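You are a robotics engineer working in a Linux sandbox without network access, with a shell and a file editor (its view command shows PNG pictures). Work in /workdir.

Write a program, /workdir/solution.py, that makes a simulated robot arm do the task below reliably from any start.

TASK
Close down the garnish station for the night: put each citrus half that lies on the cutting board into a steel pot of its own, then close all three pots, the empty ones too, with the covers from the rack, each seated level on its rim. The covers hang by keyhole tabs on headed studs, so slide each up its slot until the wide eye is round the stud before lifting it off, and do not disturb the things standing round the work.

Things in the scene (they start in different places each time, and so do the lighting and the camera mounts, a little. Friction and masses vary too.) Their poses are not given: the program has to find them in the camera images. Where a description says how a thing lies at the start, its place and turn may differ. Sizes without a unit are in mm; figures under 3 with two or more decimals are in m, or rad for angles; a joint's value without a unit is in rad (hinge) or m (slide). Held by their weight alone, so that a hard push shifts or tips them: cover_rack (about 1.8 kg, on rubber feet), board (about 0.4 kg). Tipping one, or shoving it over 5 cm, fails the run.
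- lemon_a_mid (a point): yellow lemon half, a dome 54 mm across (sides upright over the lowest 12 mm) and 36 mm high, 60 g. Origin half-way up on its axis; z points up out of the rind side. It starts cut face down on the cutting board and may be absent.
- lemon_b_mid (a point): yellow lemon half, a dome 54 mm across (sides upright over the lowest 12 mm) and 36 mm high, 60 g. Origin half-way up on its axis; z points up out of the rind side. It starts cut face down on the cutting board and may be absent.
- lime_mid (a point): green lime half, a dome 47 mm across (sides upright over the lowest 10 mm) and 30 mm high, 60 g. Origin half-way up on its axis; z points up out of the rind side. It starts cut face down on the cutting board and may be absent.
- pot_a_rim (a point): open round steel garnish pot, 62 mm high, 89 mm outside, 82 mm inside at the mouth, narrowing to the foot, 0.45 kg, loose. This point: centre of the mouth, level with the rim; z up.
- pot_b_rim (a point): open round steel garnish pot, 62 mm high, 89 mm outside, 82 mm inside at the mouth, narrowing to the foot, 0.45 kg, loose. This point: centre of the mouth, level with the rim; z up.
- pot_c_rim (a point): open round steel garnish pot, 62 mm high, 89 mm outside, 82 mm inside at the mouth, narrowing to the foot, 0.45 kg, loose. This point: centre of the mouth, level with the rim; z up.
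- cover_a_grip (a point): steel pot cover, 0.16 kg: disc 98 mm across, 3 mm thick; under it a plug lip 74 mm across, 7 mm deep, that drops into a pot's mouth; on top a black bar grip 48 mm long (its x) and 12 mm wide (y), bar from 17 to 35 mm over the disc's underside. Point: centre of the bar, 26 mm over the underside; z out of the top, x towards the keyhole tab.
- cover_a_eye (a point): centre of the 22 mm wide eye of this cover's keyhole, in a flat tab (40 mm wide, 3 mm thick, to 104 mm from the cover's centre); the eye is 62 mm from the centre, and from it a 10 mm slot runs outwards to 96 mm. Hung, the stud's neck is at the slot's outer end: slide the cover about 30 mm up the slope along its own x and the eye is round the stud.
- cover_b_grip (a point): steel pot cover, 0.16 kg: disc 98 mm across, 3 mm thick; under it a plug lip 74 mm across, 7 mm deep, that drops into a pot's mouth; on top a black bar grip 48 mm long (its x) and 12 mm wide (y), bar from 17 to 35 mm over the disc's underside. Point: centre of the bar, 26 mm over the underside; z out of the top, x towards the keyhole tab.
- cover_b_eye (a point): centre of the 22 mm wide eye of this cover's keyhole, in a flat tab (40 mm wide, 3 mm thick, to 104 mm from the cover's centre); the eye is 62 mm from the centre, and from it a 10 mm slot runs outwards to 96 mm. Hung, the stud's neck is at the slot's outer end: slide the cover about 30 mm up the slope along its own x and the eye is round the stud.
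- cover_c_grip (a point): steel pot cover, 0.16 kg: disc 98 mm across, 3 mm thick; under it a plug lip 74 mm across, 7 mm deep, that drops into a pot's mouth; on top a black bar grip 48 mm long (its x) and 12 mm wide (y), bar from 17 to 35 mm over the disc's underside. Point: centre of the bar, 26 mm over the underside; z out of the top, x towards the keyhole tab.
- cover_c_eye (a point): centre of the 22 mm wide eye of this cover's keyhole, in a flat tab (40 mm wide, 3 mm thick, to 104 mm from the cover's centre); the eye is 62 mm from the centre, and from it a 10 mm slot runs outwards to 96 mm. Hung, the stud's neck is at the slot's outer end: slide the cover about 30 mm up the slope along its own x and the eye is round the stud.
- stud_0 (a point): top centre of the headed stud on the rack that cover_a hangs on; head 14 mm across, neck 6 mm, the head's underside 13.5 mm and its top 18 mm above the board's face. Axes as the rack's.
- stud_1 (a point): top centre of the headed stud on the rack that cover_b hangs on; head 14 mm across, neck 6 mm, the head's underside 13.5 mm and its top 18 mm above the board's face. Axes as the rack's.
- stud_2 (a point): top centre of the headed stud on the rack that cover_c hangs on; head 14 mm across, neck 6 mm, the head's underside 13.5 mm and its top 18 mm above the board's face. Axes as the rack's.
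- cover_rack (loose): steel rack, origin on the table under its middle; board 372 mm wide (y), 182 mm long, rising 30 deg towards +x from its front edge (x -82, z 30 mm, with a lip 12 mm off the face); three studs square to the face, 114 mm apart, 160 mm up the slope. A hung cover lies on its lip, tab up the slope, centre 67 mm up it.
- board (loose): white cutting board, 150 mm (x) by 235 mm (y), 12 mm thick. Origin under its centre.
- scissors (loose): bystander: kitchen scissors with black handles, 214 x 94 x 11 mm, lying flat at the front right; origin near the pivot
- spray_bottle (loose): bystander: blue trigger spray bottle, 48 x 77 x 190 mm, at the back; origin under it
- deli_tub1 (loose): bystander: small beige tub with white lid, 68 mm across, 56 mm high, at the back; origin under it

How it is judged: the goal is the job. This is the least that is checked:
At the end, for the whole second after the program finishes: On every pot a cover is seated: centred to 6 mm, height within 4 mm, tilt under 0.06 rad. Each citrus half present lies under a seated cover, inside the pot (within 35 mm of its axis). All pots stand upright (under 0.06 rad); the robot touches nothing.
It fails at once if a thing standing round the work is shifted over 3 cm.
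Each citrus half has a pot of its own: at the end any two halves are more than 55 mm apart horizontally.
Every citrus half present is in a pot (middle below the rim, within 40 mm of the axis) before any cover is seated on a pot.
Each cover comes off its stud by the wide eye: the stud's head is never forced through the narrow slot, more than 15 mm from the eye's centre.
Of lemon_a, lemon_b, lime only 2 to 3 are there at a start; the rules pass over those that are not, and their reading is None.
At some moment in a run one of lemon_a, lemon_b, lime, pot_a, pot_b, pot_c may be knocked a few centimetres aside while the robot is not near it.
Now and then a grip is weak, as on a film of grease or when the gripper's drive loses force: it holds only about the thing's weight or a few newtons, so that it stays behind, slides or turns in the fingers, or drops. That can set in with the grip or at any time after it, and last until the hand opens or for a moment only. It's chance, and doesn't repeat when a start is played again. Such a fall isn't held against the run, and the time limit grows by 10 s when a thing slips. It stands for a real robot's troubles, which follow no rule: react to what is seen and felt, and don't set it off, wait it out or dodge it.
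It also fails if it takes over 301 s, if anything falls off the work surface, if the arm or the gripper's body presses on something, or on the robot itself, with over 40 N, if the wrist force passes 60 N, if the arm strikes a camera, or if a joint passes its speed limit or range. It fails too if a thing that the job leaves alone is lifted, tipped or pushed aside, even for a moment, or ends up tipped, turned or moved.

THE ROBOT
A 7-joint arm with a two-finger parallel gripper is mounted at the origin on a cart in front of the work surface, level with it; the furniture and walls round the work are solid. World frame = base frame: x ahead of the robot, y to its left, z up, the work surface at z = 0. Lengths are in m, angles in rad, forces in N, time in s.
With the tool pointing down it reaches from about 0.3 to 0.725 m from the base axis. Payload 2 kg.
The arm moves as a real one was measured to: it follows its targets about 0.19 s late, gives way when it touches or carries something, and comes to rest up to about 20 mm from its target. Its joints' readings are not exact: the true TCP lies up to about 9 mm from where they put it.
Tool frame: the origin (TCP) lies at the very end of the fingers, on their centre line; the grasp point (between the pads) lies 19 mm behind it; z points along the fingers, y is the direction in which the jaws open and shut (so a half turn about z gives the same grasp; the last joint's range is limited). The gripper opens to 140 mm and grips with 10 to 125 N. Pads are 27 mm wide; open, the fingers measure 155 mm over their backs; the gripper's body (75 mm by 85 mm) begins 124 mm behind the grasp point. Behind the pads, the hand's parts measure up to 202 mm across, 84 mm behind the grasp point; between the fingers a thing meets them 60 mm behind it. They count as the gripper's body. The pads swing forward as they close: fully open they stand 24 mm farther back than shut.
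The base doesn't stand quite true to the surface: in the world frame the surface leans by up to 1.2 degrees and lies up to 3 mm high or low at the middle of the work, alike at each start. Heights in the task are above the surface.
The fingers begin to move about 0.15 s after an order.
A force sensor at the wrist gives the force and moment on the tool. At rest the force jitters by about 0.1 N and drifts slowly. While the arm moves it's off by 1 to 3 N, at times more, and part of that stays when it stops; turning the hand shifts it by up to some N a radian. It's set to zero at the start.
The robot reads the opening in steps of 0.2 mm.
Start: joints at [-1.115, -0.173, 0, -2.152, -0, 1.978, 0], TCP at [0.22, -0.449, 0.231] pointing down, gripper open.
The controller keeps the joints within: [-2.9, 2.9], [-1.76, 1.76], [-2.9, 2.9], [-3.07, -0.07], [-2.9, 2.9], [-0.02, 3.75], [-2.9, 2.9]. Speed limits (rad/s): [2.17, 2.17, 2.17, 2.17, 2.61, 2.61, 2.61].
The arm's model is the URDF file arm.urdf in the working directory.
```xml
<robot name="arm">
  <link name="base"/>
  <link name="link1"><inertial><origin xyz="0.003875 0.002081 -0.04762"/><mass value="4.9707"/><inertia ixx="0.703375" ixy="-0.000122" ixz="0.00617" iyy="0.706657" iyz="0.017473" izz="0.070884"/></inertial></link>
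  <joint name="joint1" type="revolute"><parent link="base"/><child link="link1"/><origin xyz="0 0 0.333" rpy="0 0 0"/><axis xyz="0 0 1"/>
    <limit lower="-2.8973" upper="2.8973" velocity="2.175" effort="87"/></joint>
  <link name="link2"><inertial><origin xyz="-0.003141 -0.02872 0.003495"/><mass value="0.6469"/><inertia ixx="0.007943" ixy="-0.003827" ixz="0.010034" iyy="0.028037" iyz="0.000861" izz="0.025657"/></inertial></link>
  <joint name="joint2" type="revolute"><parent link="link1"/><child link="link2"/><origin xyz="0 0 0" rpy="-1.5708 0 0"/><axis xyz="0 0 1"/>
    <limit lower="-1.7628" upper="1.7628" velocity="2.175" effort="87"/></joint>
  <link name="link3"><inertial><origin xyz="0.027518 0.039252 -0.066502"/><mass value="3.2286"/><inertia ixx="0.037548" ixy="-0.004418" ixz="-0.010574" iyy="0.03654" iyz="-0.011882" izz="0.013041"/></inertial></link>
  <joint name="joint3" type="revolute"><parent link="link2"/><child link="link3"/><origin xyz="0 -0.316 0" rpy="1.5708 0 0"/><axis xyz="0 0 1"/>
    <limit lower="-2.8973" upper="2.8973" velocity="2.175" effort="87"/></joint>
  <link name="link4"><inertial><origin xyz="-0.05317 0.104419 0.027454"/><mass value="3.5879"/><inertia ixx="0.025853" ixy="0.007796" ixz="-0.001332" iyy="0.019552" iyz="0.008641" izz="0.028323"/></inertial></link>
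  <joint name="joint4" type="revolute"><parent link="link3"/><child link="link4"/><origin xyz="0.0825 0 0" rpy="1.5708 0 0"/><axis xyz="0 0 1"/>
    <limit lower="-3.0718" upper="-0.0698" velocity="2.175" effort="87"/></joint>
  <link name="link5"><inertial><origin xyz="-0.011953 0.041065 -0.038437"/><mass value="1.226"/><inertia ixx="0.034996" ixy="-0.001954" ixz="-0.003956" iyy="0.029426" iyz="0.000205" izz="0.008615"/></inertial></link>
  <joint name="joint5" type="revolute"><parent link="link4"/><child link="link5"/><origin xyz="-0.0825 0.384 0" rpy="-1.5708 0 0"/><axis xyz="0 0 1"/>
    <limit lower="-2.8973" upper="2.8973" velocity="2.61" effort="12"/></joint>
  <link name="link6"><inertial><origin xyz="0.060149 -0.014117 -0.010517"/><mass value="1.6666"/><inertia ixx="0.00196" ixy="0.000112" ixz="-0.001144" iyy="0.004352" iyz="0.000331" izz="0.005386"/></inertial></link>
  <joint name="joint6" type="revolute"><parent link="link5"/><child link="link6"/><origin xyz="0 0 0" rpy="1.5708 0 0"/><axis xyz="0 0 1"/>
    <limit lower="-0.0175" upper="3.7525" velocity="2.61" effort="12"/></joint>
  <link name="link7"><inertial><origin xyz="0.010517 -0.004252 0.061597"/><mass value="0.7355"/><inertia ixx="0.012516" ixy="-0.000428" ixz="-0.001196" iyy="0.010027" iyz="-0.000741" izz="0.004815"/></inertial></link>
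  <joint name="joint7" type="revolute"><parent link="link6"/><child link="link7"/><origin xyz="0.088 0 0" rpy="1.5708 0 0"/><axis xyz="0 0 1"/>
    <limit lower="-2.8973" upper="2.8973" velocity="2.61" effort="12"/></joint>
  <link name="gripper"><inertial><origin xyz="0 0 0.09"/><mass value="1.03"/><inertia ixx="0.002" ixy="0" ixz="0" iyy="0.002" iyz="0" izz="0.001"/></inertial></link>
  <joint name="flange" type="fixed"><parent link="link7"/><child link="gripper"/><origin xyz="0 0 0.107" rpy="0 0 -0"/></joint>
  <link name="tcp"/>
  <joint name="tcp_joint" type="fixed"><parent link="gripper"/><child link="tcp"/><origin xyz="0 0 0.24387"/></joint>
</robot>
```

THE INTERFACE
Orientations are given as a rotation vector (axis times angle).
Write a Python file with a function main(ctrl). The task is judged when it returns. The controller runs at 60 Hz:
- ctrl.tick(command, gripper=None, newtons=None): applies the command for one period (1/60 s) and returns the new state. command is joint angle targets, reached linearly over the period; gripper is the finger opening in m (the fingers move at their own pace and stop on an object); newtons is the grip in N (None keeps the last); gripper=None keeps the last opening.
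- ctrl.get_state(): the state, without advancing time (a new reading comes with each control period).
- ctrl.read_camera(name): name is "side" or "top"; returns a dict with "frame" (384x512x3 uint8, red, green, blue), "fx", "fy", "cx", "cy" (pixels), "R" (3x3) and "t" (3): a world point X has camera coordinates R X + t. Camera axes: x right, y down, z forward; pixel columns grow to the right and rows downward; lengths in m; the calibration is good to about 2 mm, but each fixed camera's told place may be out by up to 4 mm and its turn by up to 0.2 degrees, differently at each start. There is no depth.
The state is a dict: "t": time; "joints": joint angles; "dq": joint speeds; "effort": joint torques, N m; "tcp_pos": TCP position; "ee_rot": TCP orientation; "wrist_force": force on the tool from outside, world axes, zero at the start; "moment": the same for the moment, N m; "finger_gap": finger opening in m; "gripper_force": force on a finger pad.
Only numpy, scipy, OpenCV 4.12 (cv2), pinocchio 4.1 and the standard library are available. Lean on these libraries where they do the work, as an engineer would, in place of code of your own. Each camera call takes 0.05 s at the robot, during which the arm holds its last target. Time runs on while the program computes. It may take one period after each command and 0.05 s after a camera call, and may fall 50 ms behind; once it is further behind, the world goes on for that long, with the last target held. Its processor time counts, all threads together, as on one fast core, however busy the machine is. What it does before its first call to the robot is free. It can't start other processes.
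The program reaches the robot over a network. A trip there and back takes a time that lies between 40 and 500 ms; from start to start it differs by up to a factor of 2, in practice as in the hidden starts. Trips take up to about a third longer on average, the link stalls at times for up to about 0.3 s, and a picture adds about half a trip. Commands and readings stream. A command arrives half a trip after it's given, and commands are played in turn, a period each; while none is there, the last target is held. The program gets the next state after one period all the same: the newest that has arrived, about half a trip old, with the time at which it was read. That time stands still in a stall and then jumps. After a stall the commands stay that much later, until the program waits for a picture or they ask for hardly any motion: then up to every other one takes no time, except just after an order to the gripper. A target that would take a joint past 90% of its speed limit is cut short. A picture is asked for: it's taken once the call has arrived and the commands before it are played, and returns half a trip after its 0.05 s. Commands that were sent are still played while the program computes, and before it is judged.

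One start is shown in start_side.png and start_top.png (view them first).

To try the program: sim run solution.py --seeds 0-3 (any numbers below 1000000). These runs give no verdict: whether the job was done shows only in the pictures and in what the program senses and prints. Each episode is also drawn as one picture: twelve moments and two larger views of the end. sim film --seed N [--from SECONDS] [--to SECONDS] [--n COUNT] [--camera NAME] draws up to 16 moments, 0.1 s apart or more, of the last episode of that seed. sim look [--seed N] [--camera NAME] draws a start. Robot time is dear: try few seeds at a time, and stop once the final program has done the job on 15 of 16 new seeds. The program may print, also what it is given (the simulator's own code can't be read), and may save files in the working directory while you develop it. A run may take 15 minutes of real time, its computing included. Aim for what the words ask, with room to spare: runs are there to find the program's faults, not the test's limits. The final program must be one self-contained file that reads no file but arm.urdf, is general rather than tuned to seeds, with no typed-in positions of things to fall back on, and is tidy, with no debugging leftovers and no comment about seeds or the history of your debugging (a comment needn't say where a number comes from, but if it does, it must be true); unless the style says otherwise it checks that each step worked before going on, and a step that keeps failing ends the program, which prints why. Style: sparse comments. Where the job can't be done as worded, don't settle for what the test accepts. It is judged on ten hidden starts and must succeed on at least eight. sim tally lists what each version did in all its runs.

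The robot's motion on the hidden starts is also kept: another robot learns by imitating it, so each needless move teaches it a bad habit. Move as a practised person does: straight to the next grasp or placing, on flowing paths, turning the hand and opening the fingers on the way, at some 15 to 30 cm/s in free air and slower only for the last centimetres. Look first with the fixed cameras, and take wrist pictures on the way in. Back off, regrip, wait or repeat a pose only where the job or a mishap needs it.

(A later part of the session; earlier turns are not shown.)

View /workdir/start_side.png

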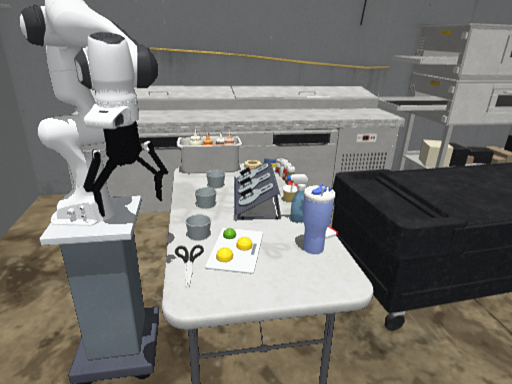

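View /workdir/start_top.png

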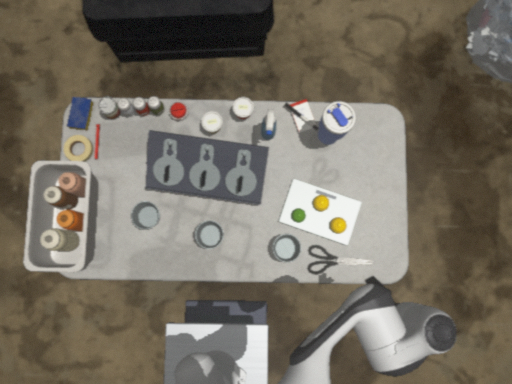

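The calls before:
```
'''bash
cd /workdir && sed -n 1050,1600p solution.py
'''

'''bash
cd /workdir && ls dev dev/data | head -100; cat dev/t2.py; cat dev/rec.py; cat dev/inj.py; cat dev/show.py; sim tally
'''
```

```text
    def gripping(self):
        return self.state["gripper_force"] > 0.6 * self.newtons

    @property
    def at_rest(self):
        return np.abs(self.state["dq"]).max() < 0.02

    @property
    def tool(self):
        return self.kinematics.forward(self.readings + self.hand.offsets)

    def tick(self, q, speed=np.zeros(7), acceleration=np.zeros(7)):
        kin = self.kinematics
        self.rubbing = np.clip(self.rubbing + np.clip((q - self.q) / 0.0005, -0.35, 0.35), -1, 1)
        self.q = q
        flange, tcp = kin.jacobian(q, kin.flange), kin.jacobian(q)
        torque = (pin.rnea(kin.model, kin.data, q, speed, acceleration)
                  - pin.computeGeneralizedGravity(kin.model, kin.data, q)
                  + (JOINT_DAMPING + flange.T @ FLANGE_DAMPING @ flange) @ speed
                  + ROTOR_INERTIA * acceleration + WET_FRICTION * speed + DRY_FRICTION * self.rubbing
                  + TORQUE_BIAS + SAG_AT_FLANGE * flange[2] + (SAG_AT_TCP + self.payload) * tcp[2])
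        target = q + np.linalg.solve(JOINT_STIFFNESS + flange.T @ FLANGE_STIFFNESS @ flange, torque)
        self.state = self.ctrl.tick(target, gripper=self.opening, newtons=self.newtons)

    def plan(self, legs, blend):
        """Joint samples through the legs, with the corners rounded, and when each leg ends."""
        kin, offsets = self.kinematics, self.hand.offsets
        q = self.q + offsets
        start, knots, times, ends = kin.forward(q), [q], [0.0], []
        for goal, speed in legs:
            length = np.linalg.norm(goal.translation - start.translation)
            turn = np.linalg.norm(pin.log3(goal.rotation @ start.rotation.T))
            count = int(max(length / 0.015, turn / 0.1)) + 1
            for share in np.arange(1, count + 1) / count:
                q = kin.inverse(between(start, goal, share), q)
                times.append(times[-1] + max(length / count / speed, np.abs(q - knots[-1]).max() / JOINT_PACE))
                knots.append(q)
            if not kin.reaches(goal, q):
                raise Failure(f"the point {np.round(goal.translation, 3)} is out of reach")
            start = goal
            ends.append(times[-1] + blend / 2)
        window = np.hanning(2 * round(blend / 2 / DT) + 1)
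        clock = np.arange(-blend / 2, times[-1] + blend / 2 + DT, DT)
        corners = np.stack([np.interp(clock, times, joint) for joint in np.transpose(knots)], 1)
        return convolve1d(corners, window / window.sum(), 0, mode="nearest") - offsets, np.array(ends) / DT

    def reaches(self, *goals):
        try:
            self.plan([Leg(goal, FAST) for goal in goals], 0.1)
        except Failure:
            return False
        return True

    def move(self, *legs, blend=0.5, limit=BUMP, watch=None):
        """Run the legs as one motion; returns False if a force above the limit stopped it.

        watch(leg index) is called every period and may raise a Mishap, which also stops the arm.
        """
        if self.at_rest:
            self.q = self.readings
        path, ends = self.plan(legs, blend)
        speeds = np.gradient(path, DT, axis=0)
        limits = np.broadcast_to(limit, len(legs))
        first, pushed = self.force, 0
        for step, sample in enumerate(zip(path, speeds, np.gradient(speeds, DT, axis=0))):
            self.tick(*sample)
            leg = min(np.searchsorted(ends, step), len(legs) - 1)
            grown = np.linalg.norm(self.force) - np.linalg.norm(first) > limits[leg] / 2
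            pushed = pushed + 1 if grown and np.linalg.norm(self.force - first) > limits[leg] else 0
            try:
                if watch:
                    watch(leg)
            except Mishap:
                self.brake(sample[1])
                raise
            if pushed >= 4:
                self.brake(sample[1])
                return False
        return True

    def brake(self, speed):
        count = 4 + int(np.abs(speed).max() / 0.06)
        for share in np.linspace(1, 0, count):
            self.tick(self.q + share * speed * DT, share * speed, -speed / (count * DT))
        self.settle()
        self.q = self.readings

    def hold(self, seconds, until=lambda: False):
        for _ in range(round(seconds / DT)):
            if until():
                return True
            self.tick(self.q)
        return until()

    def settle(self):
        """Wait until the readings show the arm at rest."""
        self.hold(0.1)
        self.hold(0.8, lambda: self.at_rest)

    def picture(self, name):
        shot = self.ctrl.read_camera(name)
        self.state = self.ctrl.get_state()
        return shot


# ---------------------------------------------------------------- the job

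DOWN = pose(roll=np.pi)
CITRUS_GRIP, COVER_GRIP = 25, 40
COVER_OPENING = 36 * MM
HOVER = 25 * MM
ATTEMPTS = 6


def clearance(obstacles, cloud, poses, enough):
    points = np.vstack([placed(at, cloud) for at in poses])
    return min(obstacles.query(points, distance_upper_bound=enough)[0].min(), enough)


def backed(tool, distance):
    return tool * pose(-distance * Z)


class Job:
    def __init__(self, ctrl):
        self.kinematics = Kinematics()
        self.scene = Scene(self.kinematics)
        self.arm = Arm(ctrl, self.kinematics, self.scene.hand)
        self.load, self.load_width, self.grip_faltered = None, 0.0, False
        self.way_out = []
        self.setbacks = Counter()

    def run(self):
        self.first_look()
        scene = self.scene
        while True:
            thing = self.next_thing()
            try:
                if thing in scene.lost:
                    self.find_lost(thing)
                elif thing in scene.citrus:
                    self.pot_citrus(thing)
                elif thing in scene.covers:
                    self.close_pot(thing)
                elif self.all_seated():
                    return
            except Mishap as mishap:
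                self.note(thing, mishap)
                self.let_go()

    def next_thing(self):
        """Lost things, then citrus, then fallen covers, then the rest; from left to right."""
        scene = self.scene
        for group in (scene.lost, [half for half in scene.citrus if not half.pot],
                      [cover for cover in scene.covers if not cover.pot and scene.stud_through(cover) is None],
                      [cover for cover in scene.covers if not cover.pot]):
            if group:
                return max(group, key=lambda thing: thing.position[1])
        return None

    def note(self, thing, trouble):
        print(f"{self.arm.state['t']:.1f} s: {trouble}")
        self.setbacks[thing] += 1
        if self.setbacks[thing] >= ATTEMPTS:
            raise Failure(f"gave up after {ATTEMPTS} setbacks with one thing; the last: {trouble}")

    # ---- looking

    def first_look(self):
        while True:
            try:
                self.scene.see(self.pictures("side", "top"), self.arm.readings, self.arm.gap)
                return self.scene.survey()
            except Mishap as mishap:
                self.note(None, mishap)
                self.scene = Scene(self.kinematics)
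                self.arm.hand = self.scene.hand

    def pictures(self, *names):
        return {name: self.arm.picture(name) for name in names}

    def look(self, *names):
        self.scene.see(self.pictures(*names), self.arm.readings, self.arm.gap)
        if "top" in names:
            self.scene.review()

    def hidden_share(self, view, q, points):
        """The share of the points that the arm in this posture would hide in a view."""
        tool = self.kinematics.forward(q)
        solids = self.kinematics.arm_solids(q) + [placed(tool, self.hand_and_load(self.arm.gap))]
        pixels, depths = view.project(points), view.in_camera(points)[:, 2]
        hidden = np.zeros(len(points), bool)
        for solid in solids:
            _, _, normals, offsets = view.hull(solid)
            hidden |= ((pixels @ normals.T - offsets).max(1) < 0) & (depths > view.in_camera(solid.mean(0))[2])
        return hidden.mean()

    def lookout(self, points, tried):
        """A tool pose close by, and away from those tried, that leaves the points in sight."""
        scene, now = self.scene, self.arm.tool
        bearing = np.arctan2(now.translation[1], now.translation[0])
        front = min(pot.position[0] for pot in scene.pots) - POT_RADIUS if self.load else 0
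        spots = []
        for radius, angle, z in grid((0.42, 0.56), np.arange(-1, 0.7, 0.12), (0.17, 0.26)):
            point = np.array([radius * np.cos(angle), radius * np.sin(angle), z])
            if (point[0] > front and point[1] < scene.border[0, 1] - 0.12
                    and all(flat_distance(point, other.translation) > 0.15 for other in tried)):
                spot = pose(point, yaw_of(now) + (angle - bearing) / 2) * DOWN
                spots.append((np.linalg.norm(point - now.translation), spot))
        least, best = np.inf, None
        for distance, spot in sorted(spots, key=lambda entry: entry[0]):
            if distance > least:
                break
            q = self.kinematics.inverse(spot, self.arm.readings, 5)
            cost = distance + sum(weight * self.hidden_share(scene.last_views[name], q, points)
                                  for name, weight in (("top", 2), ("side", 0.4)))
            if cost < least and self.kinematics.reaches(spot, q):
                least, best = cost, spot
        return best

    def step_aside(self, points, found):
        """Uncover the points and look, from other places if need be, until found() is true."""
        tried = []
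        while len(tried) < 3 and (spot := self.lookout(points, tried)):
            tried.append(spot)
            self.travel(spot)
            self.look("side", "top")
            if found():
                return True
        return False

    def find_lost(self, thing):
        scene = self.scene
        self.look("side", "top")
        if thing in scene.citrus:
            name, finder = f"the {thing.kind} half", lambda: scene.find_citrus(thing)
            found = self.stayed(thing)
        else:
            name, finder = "a cover", lambda: scene.find_on_stud(thing) or scene.find_cover(thing)
            found = scene.find_on_stud(thing)
        around = thing.position * (1, 1, 0) + np.r_[ring(0.11, 0.04, 12), ring(0.05, 0.04, 8)]
        if not (found or self.step_aside(around, finder)):
            raise Failure(f"{name} was lost and cannot be seen lying where it could be gripped")
        scene.lost.remove(thing)
        if thing in scene.covers and (pot := scene.seat_of(thing)):
            scene.seat(thing, pot)
        scene.repaint()
        scene.review()

    def stayed(self, half):
        """Whether a half that slipped is still where it was last seen at rest."""
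        before, half.local = half.local, half.rested
        if self.scene.fit(half, SLIDES) > 0.7 and self.scene.visible_share(half, "side") > 0.5:
            half.loosen(SLIDES)
            return True
        half.local = before
        return False

    # ---- moving

    def obstacles(self, *ignored):
        scene = self.scene
        clouds = [placed(thing.pose, thing.cloud) for thing in scene.things if thing not in ignored]
        return cKDTree(np.vstack([placed(scene.face.pose, RACK_CLOUD), scene.bystanders, *clouds]))

    def hand_and_load(self, gap):
        return np.vstack([hand_cloud(gap)] + ([placed(self.load.local, self.load.cloud)] if self.load else []))

    def route(self, start, goal, gap):
        """Legs from start to goal, arching no higher than the things in between need."""
        obstacles, cloud = self.obstacles(self.load), self.hand_and_load(gap)
        margin = 0.85 * clearance(obstacles, cloud, [start, goal], 0.026)
        count = int(np.linalg.norm(start.translation - goal.translation) / 0.02) + 3
        for level in np.arange(min(start.translation[2], goal.translation[2]), 0.3, 0.012):
            out, back = (shifted(end, max(level - end.translation[2], 0) * Z) for end in (start, goal))
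            if clearance(obstacles, cloud, [between(out, back, s) for s in np.linspace(0, 1, count)], margin) >= margin:
                break
        return [Leg(out, FAST), Leg(back, FAST), Leg(goal, BRISK)]

    def travel(self, goal, opening=None, then=()):
        """Back out of the last place, go to the goal and on along the legs in one motion."""
        arm = self.arm
        way_out, self.way_out = self.way_out, []
        start = way_out[-1].goal if way_out else arm.tool
        legs = way_out + self.route(start, goal, opening or arm.gap) + list(then)

        def watch(leg):
            self.check_load()
            if opening and leg >= len(way_out):
                arm.opening = opening

        if arm.move(*legs, limit=[TOUCH if leg.speed < BRISK else BUMP for leg in legs], watch=watch):
            return
        self.way_out = [Leg(backed(arm.tool, 0.045), BRISK)]
        if not self.load or flat_distance(arm.tool.translation, start.translation) < 0.05:
            raise Mishap("the hand met something on its way")
        self.note(self.load, "the load met something on its way")
        self.travel(goal, opening, then)

    def check_load(self, *_):
        if self.load:
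            self.grip_faltered |= not self.arm.gripping
            if self.arm.gap < 0.5 * self.load_width:
                raise Mishap("the thing slipped out of the fingers")

    def close_fingers(self, newtons):
        """Grip, taking a top picture while the fingers close; returns the width held."""
        arm = self.arm
        arm.opening, arm.newtons = 0.0, newtons
        arm.hold(DT)
        self.look("top")
        arm.hold(0.7, lambda: arm.gripping or arm.gap < 2 * MM)
        arm.hold(0.05)
        self.grip_faltered = False
        self.scene.hand.readings = arm.readings
        return arm.gap

    def open_fingers(self, opening):
        arm = self.arm
        arm.q, arm.payload, arm.opening, self.load = arm.readings, 0.0, opening, None
        self.scene.hand.readings = arm.readings
        arm.hold(0.25)

    def let_go(self):
        """After a mishap: whatever was held is now somewhere to be found."""
        if load := self.load:
            held = self.arm.gap > 0.5 * self.load_width
            self.open_fingers(self.load_width + (8 * MM if load in self.scene.citrus else 24 * MM))
            self.arm.hold(0.5, lambda: self.arm.gap > self.arm.opening - MM)
            self.scene.lose(load)
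            self.way_out = [Leg(backed(self.arm.tool, 0.045 if held else 0.02), BRISK)]

    def deliver(self, pot, aim, lower):
        """Carry the load over the pot and lower it, measuring the pot again if that goes wrong.

        aim() gives the tool pose as a function of height over the rim; lower() names any trouble.
        """
        scene = self.scene
        for attempt in itertools.count():
            over = aim()
            self.travel(over(HOVER))
            self.look("side")
            self.check_load()
            trouble = "the pot has moved" if not attempt and scene.seems_moved(pot) else lower(over)
            if not trouble:
                return
            self.note(pot, trouble)
            if not self.step_aside(placed(pot.pose, ring(0.1, 0.05, 12)), lambda: scene.find_pot(pot)):
                raise Failure("a pot cannot be found")

    # ---- citrus

    def pot_citrus(self, half):
        """The farthest pot needed is filled first, so that no half is carried over a full one."""
        arm, scene = self.arm, self.scene
        empty = sorted((pot for pot in scene.pots if not scene.citrus_in(pot)), key=lambda pot: pot.position[1])
        pot = empty[sum(not other.pot for other in scene.citrus) - 1]
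        self.pick_citrus(half)
        # The pot narrows, so the fingers go only as deep as leaves them room to open.
        depth = np.interp(self.load_width, (45 * MM, 52 * MM), (26 * MM, 12 * MM))

        def aim():
            yaw = yaw_of(arm.tool)
            return lambda height: pot.pose * pose((POT_HEIGHT + height) * Z, yaw) * DOWN

        def lower(over):
            arm.move(Leg(over(-depth), 0.07), blend=0.35, limit=TOUCH)
            arm.hold(0.4, lambda: pot.pose.actInv(arm.tool.translation)[2] < POT_HEIGHT - 6 * MM)
            self.way_out = [Leg(over(HOVER), BRISK)]
            if pot.pose.actInv(arm.tool.translation)[2] > POT_HEIGHT - 6 * MM:
                return "the citrus half met the pot's rim"
            return None

        self.deliver(pot, aim, lower)
        self.open_fingers(self.load_width + 6 * MM)
        scene.stow(half, pot)

    def pick_citrus(self, half):
        arm, scene = self.arm, self.scene

        def grasp(yaw):
            tips = scene.surface.pose.actInv(half.middle) - 0.3 * half.height * Z
            return scene.surface.pose * pose(tips - pad_setback(2 * half.radius) * Z, yaw) * DOWN

        def merit(yaw, slack):
            room = clearance(obstacles, hands[slack], [grasp(yaw)], 0.016)
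            return room + 0.4 * slack - 0.004 * abs(yaw - now)

        obstacles, now = self.obstacles(half), yaw_of(arm.tool)
        hands = {slack: hand_cloud(2 * half.radius + slack) for slack in (12 * MM, 22 * MM)}
        yaws = [yaw for yaw in now + np.radians(np.arange(-170, 181, 10)) if -1.9 < wrapped(yaw) < 1.3]
        yaw, slack = max(itertools.product(yaws, hands), key=lambda choice: merit(*choice))
        half.rested = half.local
        self.travel(backed(grasp(yaw), 45 * MM), 2 * half.radius + slack)
        self.look("side")
        if scene.visible_share(half, "side") > 0.4 and not scene.observe(half, 0.5):
            scene.lose(half)
            raise Mishap(f"the {half.kind} half has moved")
        half.rested = half.local
        if not arm.move(Leg(backed(grasp(yaw), 12 * MM), BRISK), Leg(grasp(yaw), SLOW), blend=0.35, limit=TOUCH):
            if arm.tool.translation[2] > grasp(yaw).translation[2] + 15 * MM:
                self.way_out = [Leg(backed(arm.tool, 0.04), BRISK)]
                scene.lose(half)
                raise Mishap(f"a finger came down on the {half.kind} half")
            arm.move(Leg(backed(arm.tool, 4 * MM), SLOW), blend=0.3)
        width = self.close_fingers(CITRUS_GRIP)
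        self.load, self.load_width, arm.payload = half, max(width, 0.9 * half.height), 0.6
        print('  citrus grip', round(arm.state['t'],1), round(width*1e3,1), np.round(arm.tool.actInv(half.middle)*1e3,1))
        half.loosen(FIXED, scene.hand)
        self.check_load()
        self.way_out = [Leg(backed(arm.tool, 50 * MM), BRISK)]

    # ---- covers

    def close_pot(self, cover):
        arm, scene = self.arm, self.scene
        open_pots = [pot for pot in scene.pots if not scene.cover_on(pot)]
        if scene.stud_through(cover) is None:
            pot = min(open_pots, key=lambda pot: flat_distance(pot.position, cover.position))
        else:
            pot = max(open_pots, key=lambda pot: pot.position[1])
        self.pick_cover(cover)

        def aim():
            yaw = self.tab_direction(cover, pot)
            return lambda height: pot.pose * pose((POT_HEIGHT + height) * Z, yaw) * cover.local.inverse()

        self.deliver(pot, aim, lambda over: self.lower_cover(cover, pot, over))
        self.open_fingers(COVER_OPENING)
        cover.put(pot.pose * pose(POT_HEIGHT * Z, yaw_of(cover.pose)))
        scene.seat(cover, pot)
        self.way_out = [Leg(backed(arm.tool, 42 * MM), BRISK)]

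    def cover_grip(self, cover):
        """The tool's pose on the cover. It leans by half the slope, which spares the wrist."""
        slope = -np.arcsin(cover.pose.rotation[2, 0])
        obstacles, cloud, now = self.obstacles(cover), hand_cloud(COVER_OPENING), self.arm.tool

        def merit(grip):
            tool = cover.pose * grip
            turn = np.linalg.norm(pin.log3(tool.rotation.T @ now.rotation))
            return clearance(obstacles, cloud, [tool], 0.01) - 0.001 * turn

        grips = [pose((2 * MM, 0, 13 * MM), pitch=np.clip(-slope / 2, -0.4, 0.4)) * pose(yaw=yaw) * DOWN
                 for yaw in (0, np.pi)]
        for grip in sorted(grips, key=merit, reverse=True):
            if self.arm.reaches(cover.pose * grip):
                return grip
        raise Failure("a cover lies where the hand cannot grip it")

    def pick_cover(self, cover):
        arm, scene = self.arm, self.scene
        grip = self.cover_grip(cover)
        grasp, stud = cover.pose * grip, scene.stud_through(cover)
        offset = grasp.actInv(arm.tool.translation)
        try:
            if stud is not None and np.all(np.abs(offset) < np.array([40, 4, 16]) * MM):
                self.way_out = []
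                arm.move(Leg(grasp, 0.08), blend=0.3, limit=TOUCH)
            else:
                self.travel(backed(grasp, 50 * MM), COVER_OPENING,
                            [Leg(backed(grasp, 18 * MM), BRISK), Leg(grasp, SLOW)])
        except Mishap:
            scene.lose(cover)
            raise
        width = self.close_fingers(COVER_GRIP)
        self.load, self.load_width, arm.payload = cover, BAR_WIDTH, COVER_WEIGHT
        # The jaws centre and square the bar; only its place between them is left as it was.
        x, y, z = cover.pose.actInv(arm.tool.translation)
        print('  cover grip', round(arm.state['t'],1), round(width*1e3,1), np.round(np.array([x,y,z])*1e3,1), np.round(arm.force,1))
        cover.attach(scene.hand, pin.SE3(grip.rotation, np.array([x, 0, z])).inverse(), FIXED)
        if not 0.5 * BAR_WIDTH < width < 1.5 * BAR_WIDTH:
            raise Mishap("the fingers did not close on the cover's bar")
        if not all(half.seen_in_pot for half in scene.citrus):
            self.let_go()
            self.check_pots()
            raise Mishap("the pots had to be looked into before closing them")
        up = cover.pose.rotation[:, 2] if stud is not None else Z
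        if stud is not None:
            self.unhook(cover, stud)
        cover.on_rack = False
        self.way_out = [Leg(shifted(arm.tool, 14 * MM * up), SLOW), Leg(shifted(arm.tool, 32 * MM * up), BRISK)]

    def check_pots(self):
        scene = self.scene
        unseen = [half for half in scene.citrus if not half.seen_in_pot]
        self.step_aside(np.vstack([placed(half.pot.pose, POT) for half in unseen]),
                        lambda: all(half.seen_in_pot for half in unseen))
        for half in unseen:
            if not half.seen_in_pot:
                scene.lose(half)

    def unhook(self, cover, stud):
        """Slide the cover until its eye is round the stud, and see that it came along."""
        arm, scene = self.arm, self.scene
        slope, _, normal = scene.face.pose.rotation.T
        target = stud + (LIP_DEPTH + MM) * normal

        def watch(_):
            if not arm.gripping:
                raise Mishap("the grip on the cover went slack")

        for _ in range(3):
            slide = Leg(shifted(arm.tool, target - cover.pose.act(EYE_X * X)), 0.06)
            if not arm.move(slide, blend=0.3, limit=PRESS, watch=watch):
                raise Mishap("the cover jammed in its slot")
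            self.look("side")
            expected = cover.pose
            support = scene.fit_on_stud(cover, stud)
            slip = slope @ (cover.position - expected.translation)
            cover.put(shifted(expected, slip * slope * (abs(slip) > 2 * MM)))
            if support < 0.3 or abs(slip) > 7 * MM:
                raise Mishap("the cover did not follow the fingers up its slot")
            miss = target - cover.pose.act(EYE_X * X)
            print('  eye', round(slip*1e3,1), np.round(scene.face.pose.rotation.T@miss*1e3,1), np.round(arm.force,1))
            if np.linalg.norm(np.cross(miss, normal)) < 2.2 * MM:
                return
        raise Mishap("the cover's eye would not come round the stud")

    def tab_direction(self, cover, pot):
        """The yaw nearest the cover's own at which its tab and the hand stay clear."""
        obstacles = self.obstacles(cover, pot, self.scene.citrus_in(pot))
        border = cKDTree(self.scene.border)
        cloud = np.r_[cover.cloud, placed(cover.local.inverse(), hand_cloud(COVER_OPENING))]
        now = yaw_of(cover.pose)

        def seated(yaw):
            return pot.pose * pose(POT_HEIGHT * Z, yaw)

        def merit(yaw):
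            room = clearance(obstacles, cloud, [seated(yaw)], 0.014)
            return clearance(border, cover.cloud, [seated(yaw)], room) - 0.003 * abs(yaw - now)

        for yaw in sorted(now + np.radians(np.arange(-180, 180, 10)), key=merit, reverse=True):
            if self.arm.reaches(seated(yaw) * cover.local.inverse()):
                return yaw
        raise Failure("a pot stands where no cover can be set on it")

    def has_sagged(self, cover, suspected):
        """Take over a slip of the cover in the fingers. Shadows can mimic one, so it must be plain."""
        found, gain = self.scene.in_hand_pose(cover)
        ends = np.array([BAR_CENTRE, 50 * MM * X, -50 * MM * X])
        size = np.linalg.norm(placed(found, ends) - placed(cover.local, ends), axis=1).max()
        if size < 4.5 * MM or gain < (0.08 if suspected else 0.22):
            return False
        cover.local = found
        return True

    def lower_cover(self, cover, pot, over):
        """Press the cover lightly onto the pot; returns what went wrong, if anything."""
        arm, scene = self.arm, self.scene
```

```text
dev:
ba.py
cap.py
cap_fit.py
crops.py
data
ed.py
ev.py
exp1.py
full.py
hand.py
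id.py
id2.py
id3.py
inj.py
m2.py
mont.py
p1.py
p2.py
p3.py
p4.py
plot.py
rec.py
show.py
sig.py
snap
snap.py
t1.py
t2.py
t3.py

dev/data:
cap_1799217009638511538.pkl
cap_1799217009767189420.pkl
cap_1799217009803438238.pkl
cap_1799217009926753310.pkl
cap_1799217017019080418.pkl
cap_1799217017062902205.pkl
cap_1799217017087663664.pkl
cap_1799217018045309556.pkl
cap_1799219645365007276.pkl
cap_1799219646135245550.pkl
cap_1799219646180712517.pkl
cap_1799219646201920426.pkl
cap_1799219650672826460.pkl
cap_1799219652038028158.pkl
cap_1799219652492522241.pkl
cap_1799219652536388879.pkl
cap_1799219656263490646.pkl
cap_1799219657596307407.pkl
cap_1799219658004988963.pkl
cap_1799219658272556367.pkl
cap_1799219661396831540.pkl
cap_1799219663076239310.pkl
cap_1799219664264852309.pkl
cap_1799219664278457639.pkl
cap_1799219666793084039.pkl
cap_1799219668581293882.pkl
cap_1799219670077310433.pkl
cap_1799219670805342540.pkl
cap_1799219673512684178.pkl
cap_1799219674159685660.pkl
cap_1799219675453378613.pkl
cap_1799219676987849861.pkl
exp1_1799217120165806370.pkl
run_218239832321.pkl
run_218247336062.pkl
run_218780653760.pkl
run_218790774062.pkl
run_218795305415.pkl
run_218823727288.pkl
run_218971354750.pkl
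run_218987142237.pkl
run_218989399445.pkl
run_219045749657.pkl
run_219388921267.pkl
run_219396731867.pkl
run_219423114086.pkl
run_219434028419.pkl
import sys,pickle,glob,time
exec(open('dev/p1.py').read()+open('dev/p2.py').read())
np.set_printoptions(precision=2,suppress=True,linewidth=190)
def draw(sc,name,box,s):
    v=sc.views[name];x0,y0,x1,y1=box
    im=cv2.resize(v.rgb[y0:y1,x0:x1,::-1].astype(np.uint8),None,fx=s,fy=s,interpolation=cv2.INTER_CUBIC)
    for t in (sc.hand,*sc.pots,*sc.citrus,*sc.covers):
        if t is None: continue
        o=sc.visible_outline(v,t,t.pose)
        for u in (v.project(placed(t.pose,o.points))-(x0,y0)+.5)*s-.5: cv2.circle(im,tuple(np.round(u).astype(int)),0,(0,0,255),-1)
    return im
if __name__=='__main__':
  T=[];S=[]
  for f in sorted(glob.glob('dev/data/cap_*.pkl')):
    d=pickle.load(open(f,'rb'));t0=time.process_time();sc=Scene(Kinematics())
    try:
        sc.see(dict(d['pics'][:2]),d['s']['joints'],d['s']['finger_gap']);t1=time.process_time();sc.survey()
    except Failure as e: print('FAIL',e)
    print('t',round(t1-t0,3),round(time.process_time()-t1,3),'surf',sc.surface.position[2].round(4),pin.log3(sc.surface.pose.rotation)*1e3,'off',sc.hand.offsets*1e3,np.array([a for a,b in sc.dbg]))
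    for t in (sc.hand,*sc.covers,*sc.pots,*sc.citrus):
        r=[]
        for n,v in sc.views.items():
            o=sc.visible_outline(v,t,t.pose)
            if len(o.points)<10: r.append('-');continue
            m=v.match(o,t.pose,np.diag([.002**2]*3+[1e-8]*3));P=t.pose.translation
            r.append(f"{n} n={len(o.points)} sh={m.share:.2f} px={v.project(P+t.pose.rotation@m.twist[:3])-v.project(P)}")
        if len(sys.argv)>1: print('   ',type(t).__name__,t.position*1e3,r,(t.local.translation*1e3,yaw_of(t.local).round(3)) if isinstance(t,Cover) else '')
    T.append(draw(sc,'top',(100,120,400,270),3));S.append(draw(sc,'side',(80,130,320,280),4))
  cv2.imwrite('/tmp/t.png',np.vstack([np.hstack(T[i:i+2]) for i in range(0,8,2)]))
  cv2.imwrite('/tmp/s.png',np.vstack([np.hstack(S[i:i+2]) for i in range(0,8,2)]))
import sys,pickle,time,traceback,numpy as np
sys.path.insert(0,'/workdir')
import solution
class Rec:
    def __init__(s,c): s.c=c;s.log=[]
    def get_state(s): r=s.c.get_state();s.log.append(('get',r));return r
    def tick(s,q,gripper=None,newtons=None):
        r=s.c.tick(q,gripper=gripper,newtons=newtons);s.log.append(('tick',r,np.array(q),gripper,sys._getframe(1).f_locals.get('q')));return r
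    def read_camera(s,n): r=s.c.read_camera(n);s.log.append(('cam',r,n));return r
def main(ctrl,wrap=Rec):
    r=wrap(ctrl)
    try: solution.main(r)
    except Exception: traceback.print_exc(file=sys.stdout)
    fn='/workdir/dev/data/run_%d.pkl'%(time.time_ns()//1000%10**12);print(fn)
    pickle.dump(r.log,open(fn,'wb'))
# Test harness: lets go of the load part-way through chosen carries.
import sys,random,time,numpy as np
sys.path.insert(0,'/workdir');sys.path.insert(0,'/workdir/dev')
import rec
class Inj(rec.Rec):
    n=0;k=0;held=False;drop=None;start=None
    rng=random.Random(time.time_ns())
    def tick(s,q,gripper=None,newtons=None):
        st=s.log[-1][1] if s.log[-1][0]!='cam' else None
        held=gripper==0.0
        if held and not s.held:
            s.start=np.array(st['tcp_pos']);cover=newtons>30
            s.drop=None
            if s.rng.random()<(.6 if cover else .35) and s.n<4 and s.k<=0:
                s.drop=s.rng.uniform(.045,.17) if cover else s.rng.uniform(.03,.3)
            s.k-=1;s.left=12
        s.held=held
        if held and s.drop and st and np.linalg.norm(st['tcp_pos']-s.start)>s.drop and s.left>0:
            if s.left==12: print('INJECT',round(st['t'],1),np.round(st['tcp_pos'],3));s.n+=1;s.k=1;s.g=st['finger_gap']+.006
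            s.left-=1;gripper=s.g
        return super().tick(q,gripper,newtons)
def main(ctrl): rec.main(ctrl,Inj)
import sys,glob,pickle,time;sys.path.insert(0,'/workdir')
from solution import *
np.set_printoptions(precision=2,suppress=True,linewidth=190)
def load(f):
    sc,a=pickle.load(open(f,'rb'));sc.__dict__.setdefault("scissors",np.zeros((0,3)));sc.repaint()
    for v in sc.views.values(): v.tint=2*cv2.GaussianBlur(v.rgb[...,2]-v.rgb[...,1],(0,0),.9)
    return sc,a[0]
def tile(sc,t,name,label,size=330,k=6):
    v=sc.views[name];c=v.project(t.pose.act(np.array([.02 if isinstance(t,Cover) else 0,0,.02])));A=np.array([[k,0,size/2-k*c[0]],[0,k,size/2-k*c[1]]])
    im=cv2.warpAffine(v.rgb[...,::-1].astype(np.uint8),A,(size,size),flags=cv2.INTER_CUBIC)
    o=t.outline(v,t.pose);P=placed(t.pose,o.points)
    for u,s in zip(v.project(P)*k+A[:,2],v.in_sight(P,t)): cv2.circle(im,tuple(np.round(u).astype(int)),1 if s else 0,(0,0,255) if s else (255,0,0),-1)
    cv2.putText(im,label,(2,14),0,.45,(0,160,0),1);return im
def sheet(T,n=6,fn='/tmp/f.png'):
    T=T+[T[0]*0]*(-len(T)%n);cv2.imwrite(fn,np.vstack([np.hstack(T[i:i+n]) for i in range(0,len(T),n)]))
if __name__=='__main__':
    T=[]
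    for f in sorted(glob.glob('dev/snap/in_hand*')+glob.glob('dev/snap/check_seat*')):
        sc,t=load(f)
        for n in sc.views: T.append(tile(sc,t,n,f[-18:-4]))
    sheet(T)
version 1, dev/cap.py: 32 runs, on seeds 0-7,100-123; peak wrist force 0 N, highest fall 0 mm, largest shift of a thing to be left alone 0 mm
version 2, dev/exp1.py: 1 runs, on seeds 0; peak wrist force 1 N, highest fall 1 mm, largest shift of a thing to be left alone 0 mm
version 3, dev/rec.py: 10 runs, on seeds 0-3; peak wrist force 13 N, highest fall 45 mm, largest shift of a thing to be left alone 0 mm
version 4, dev/inj.py: 4 runs, on seeds 4-7; peak wrist force 12 N, highest fall 64 mm, largest shift of a thing to be left alone 19 mm
The program as it stands hasn't run.
```

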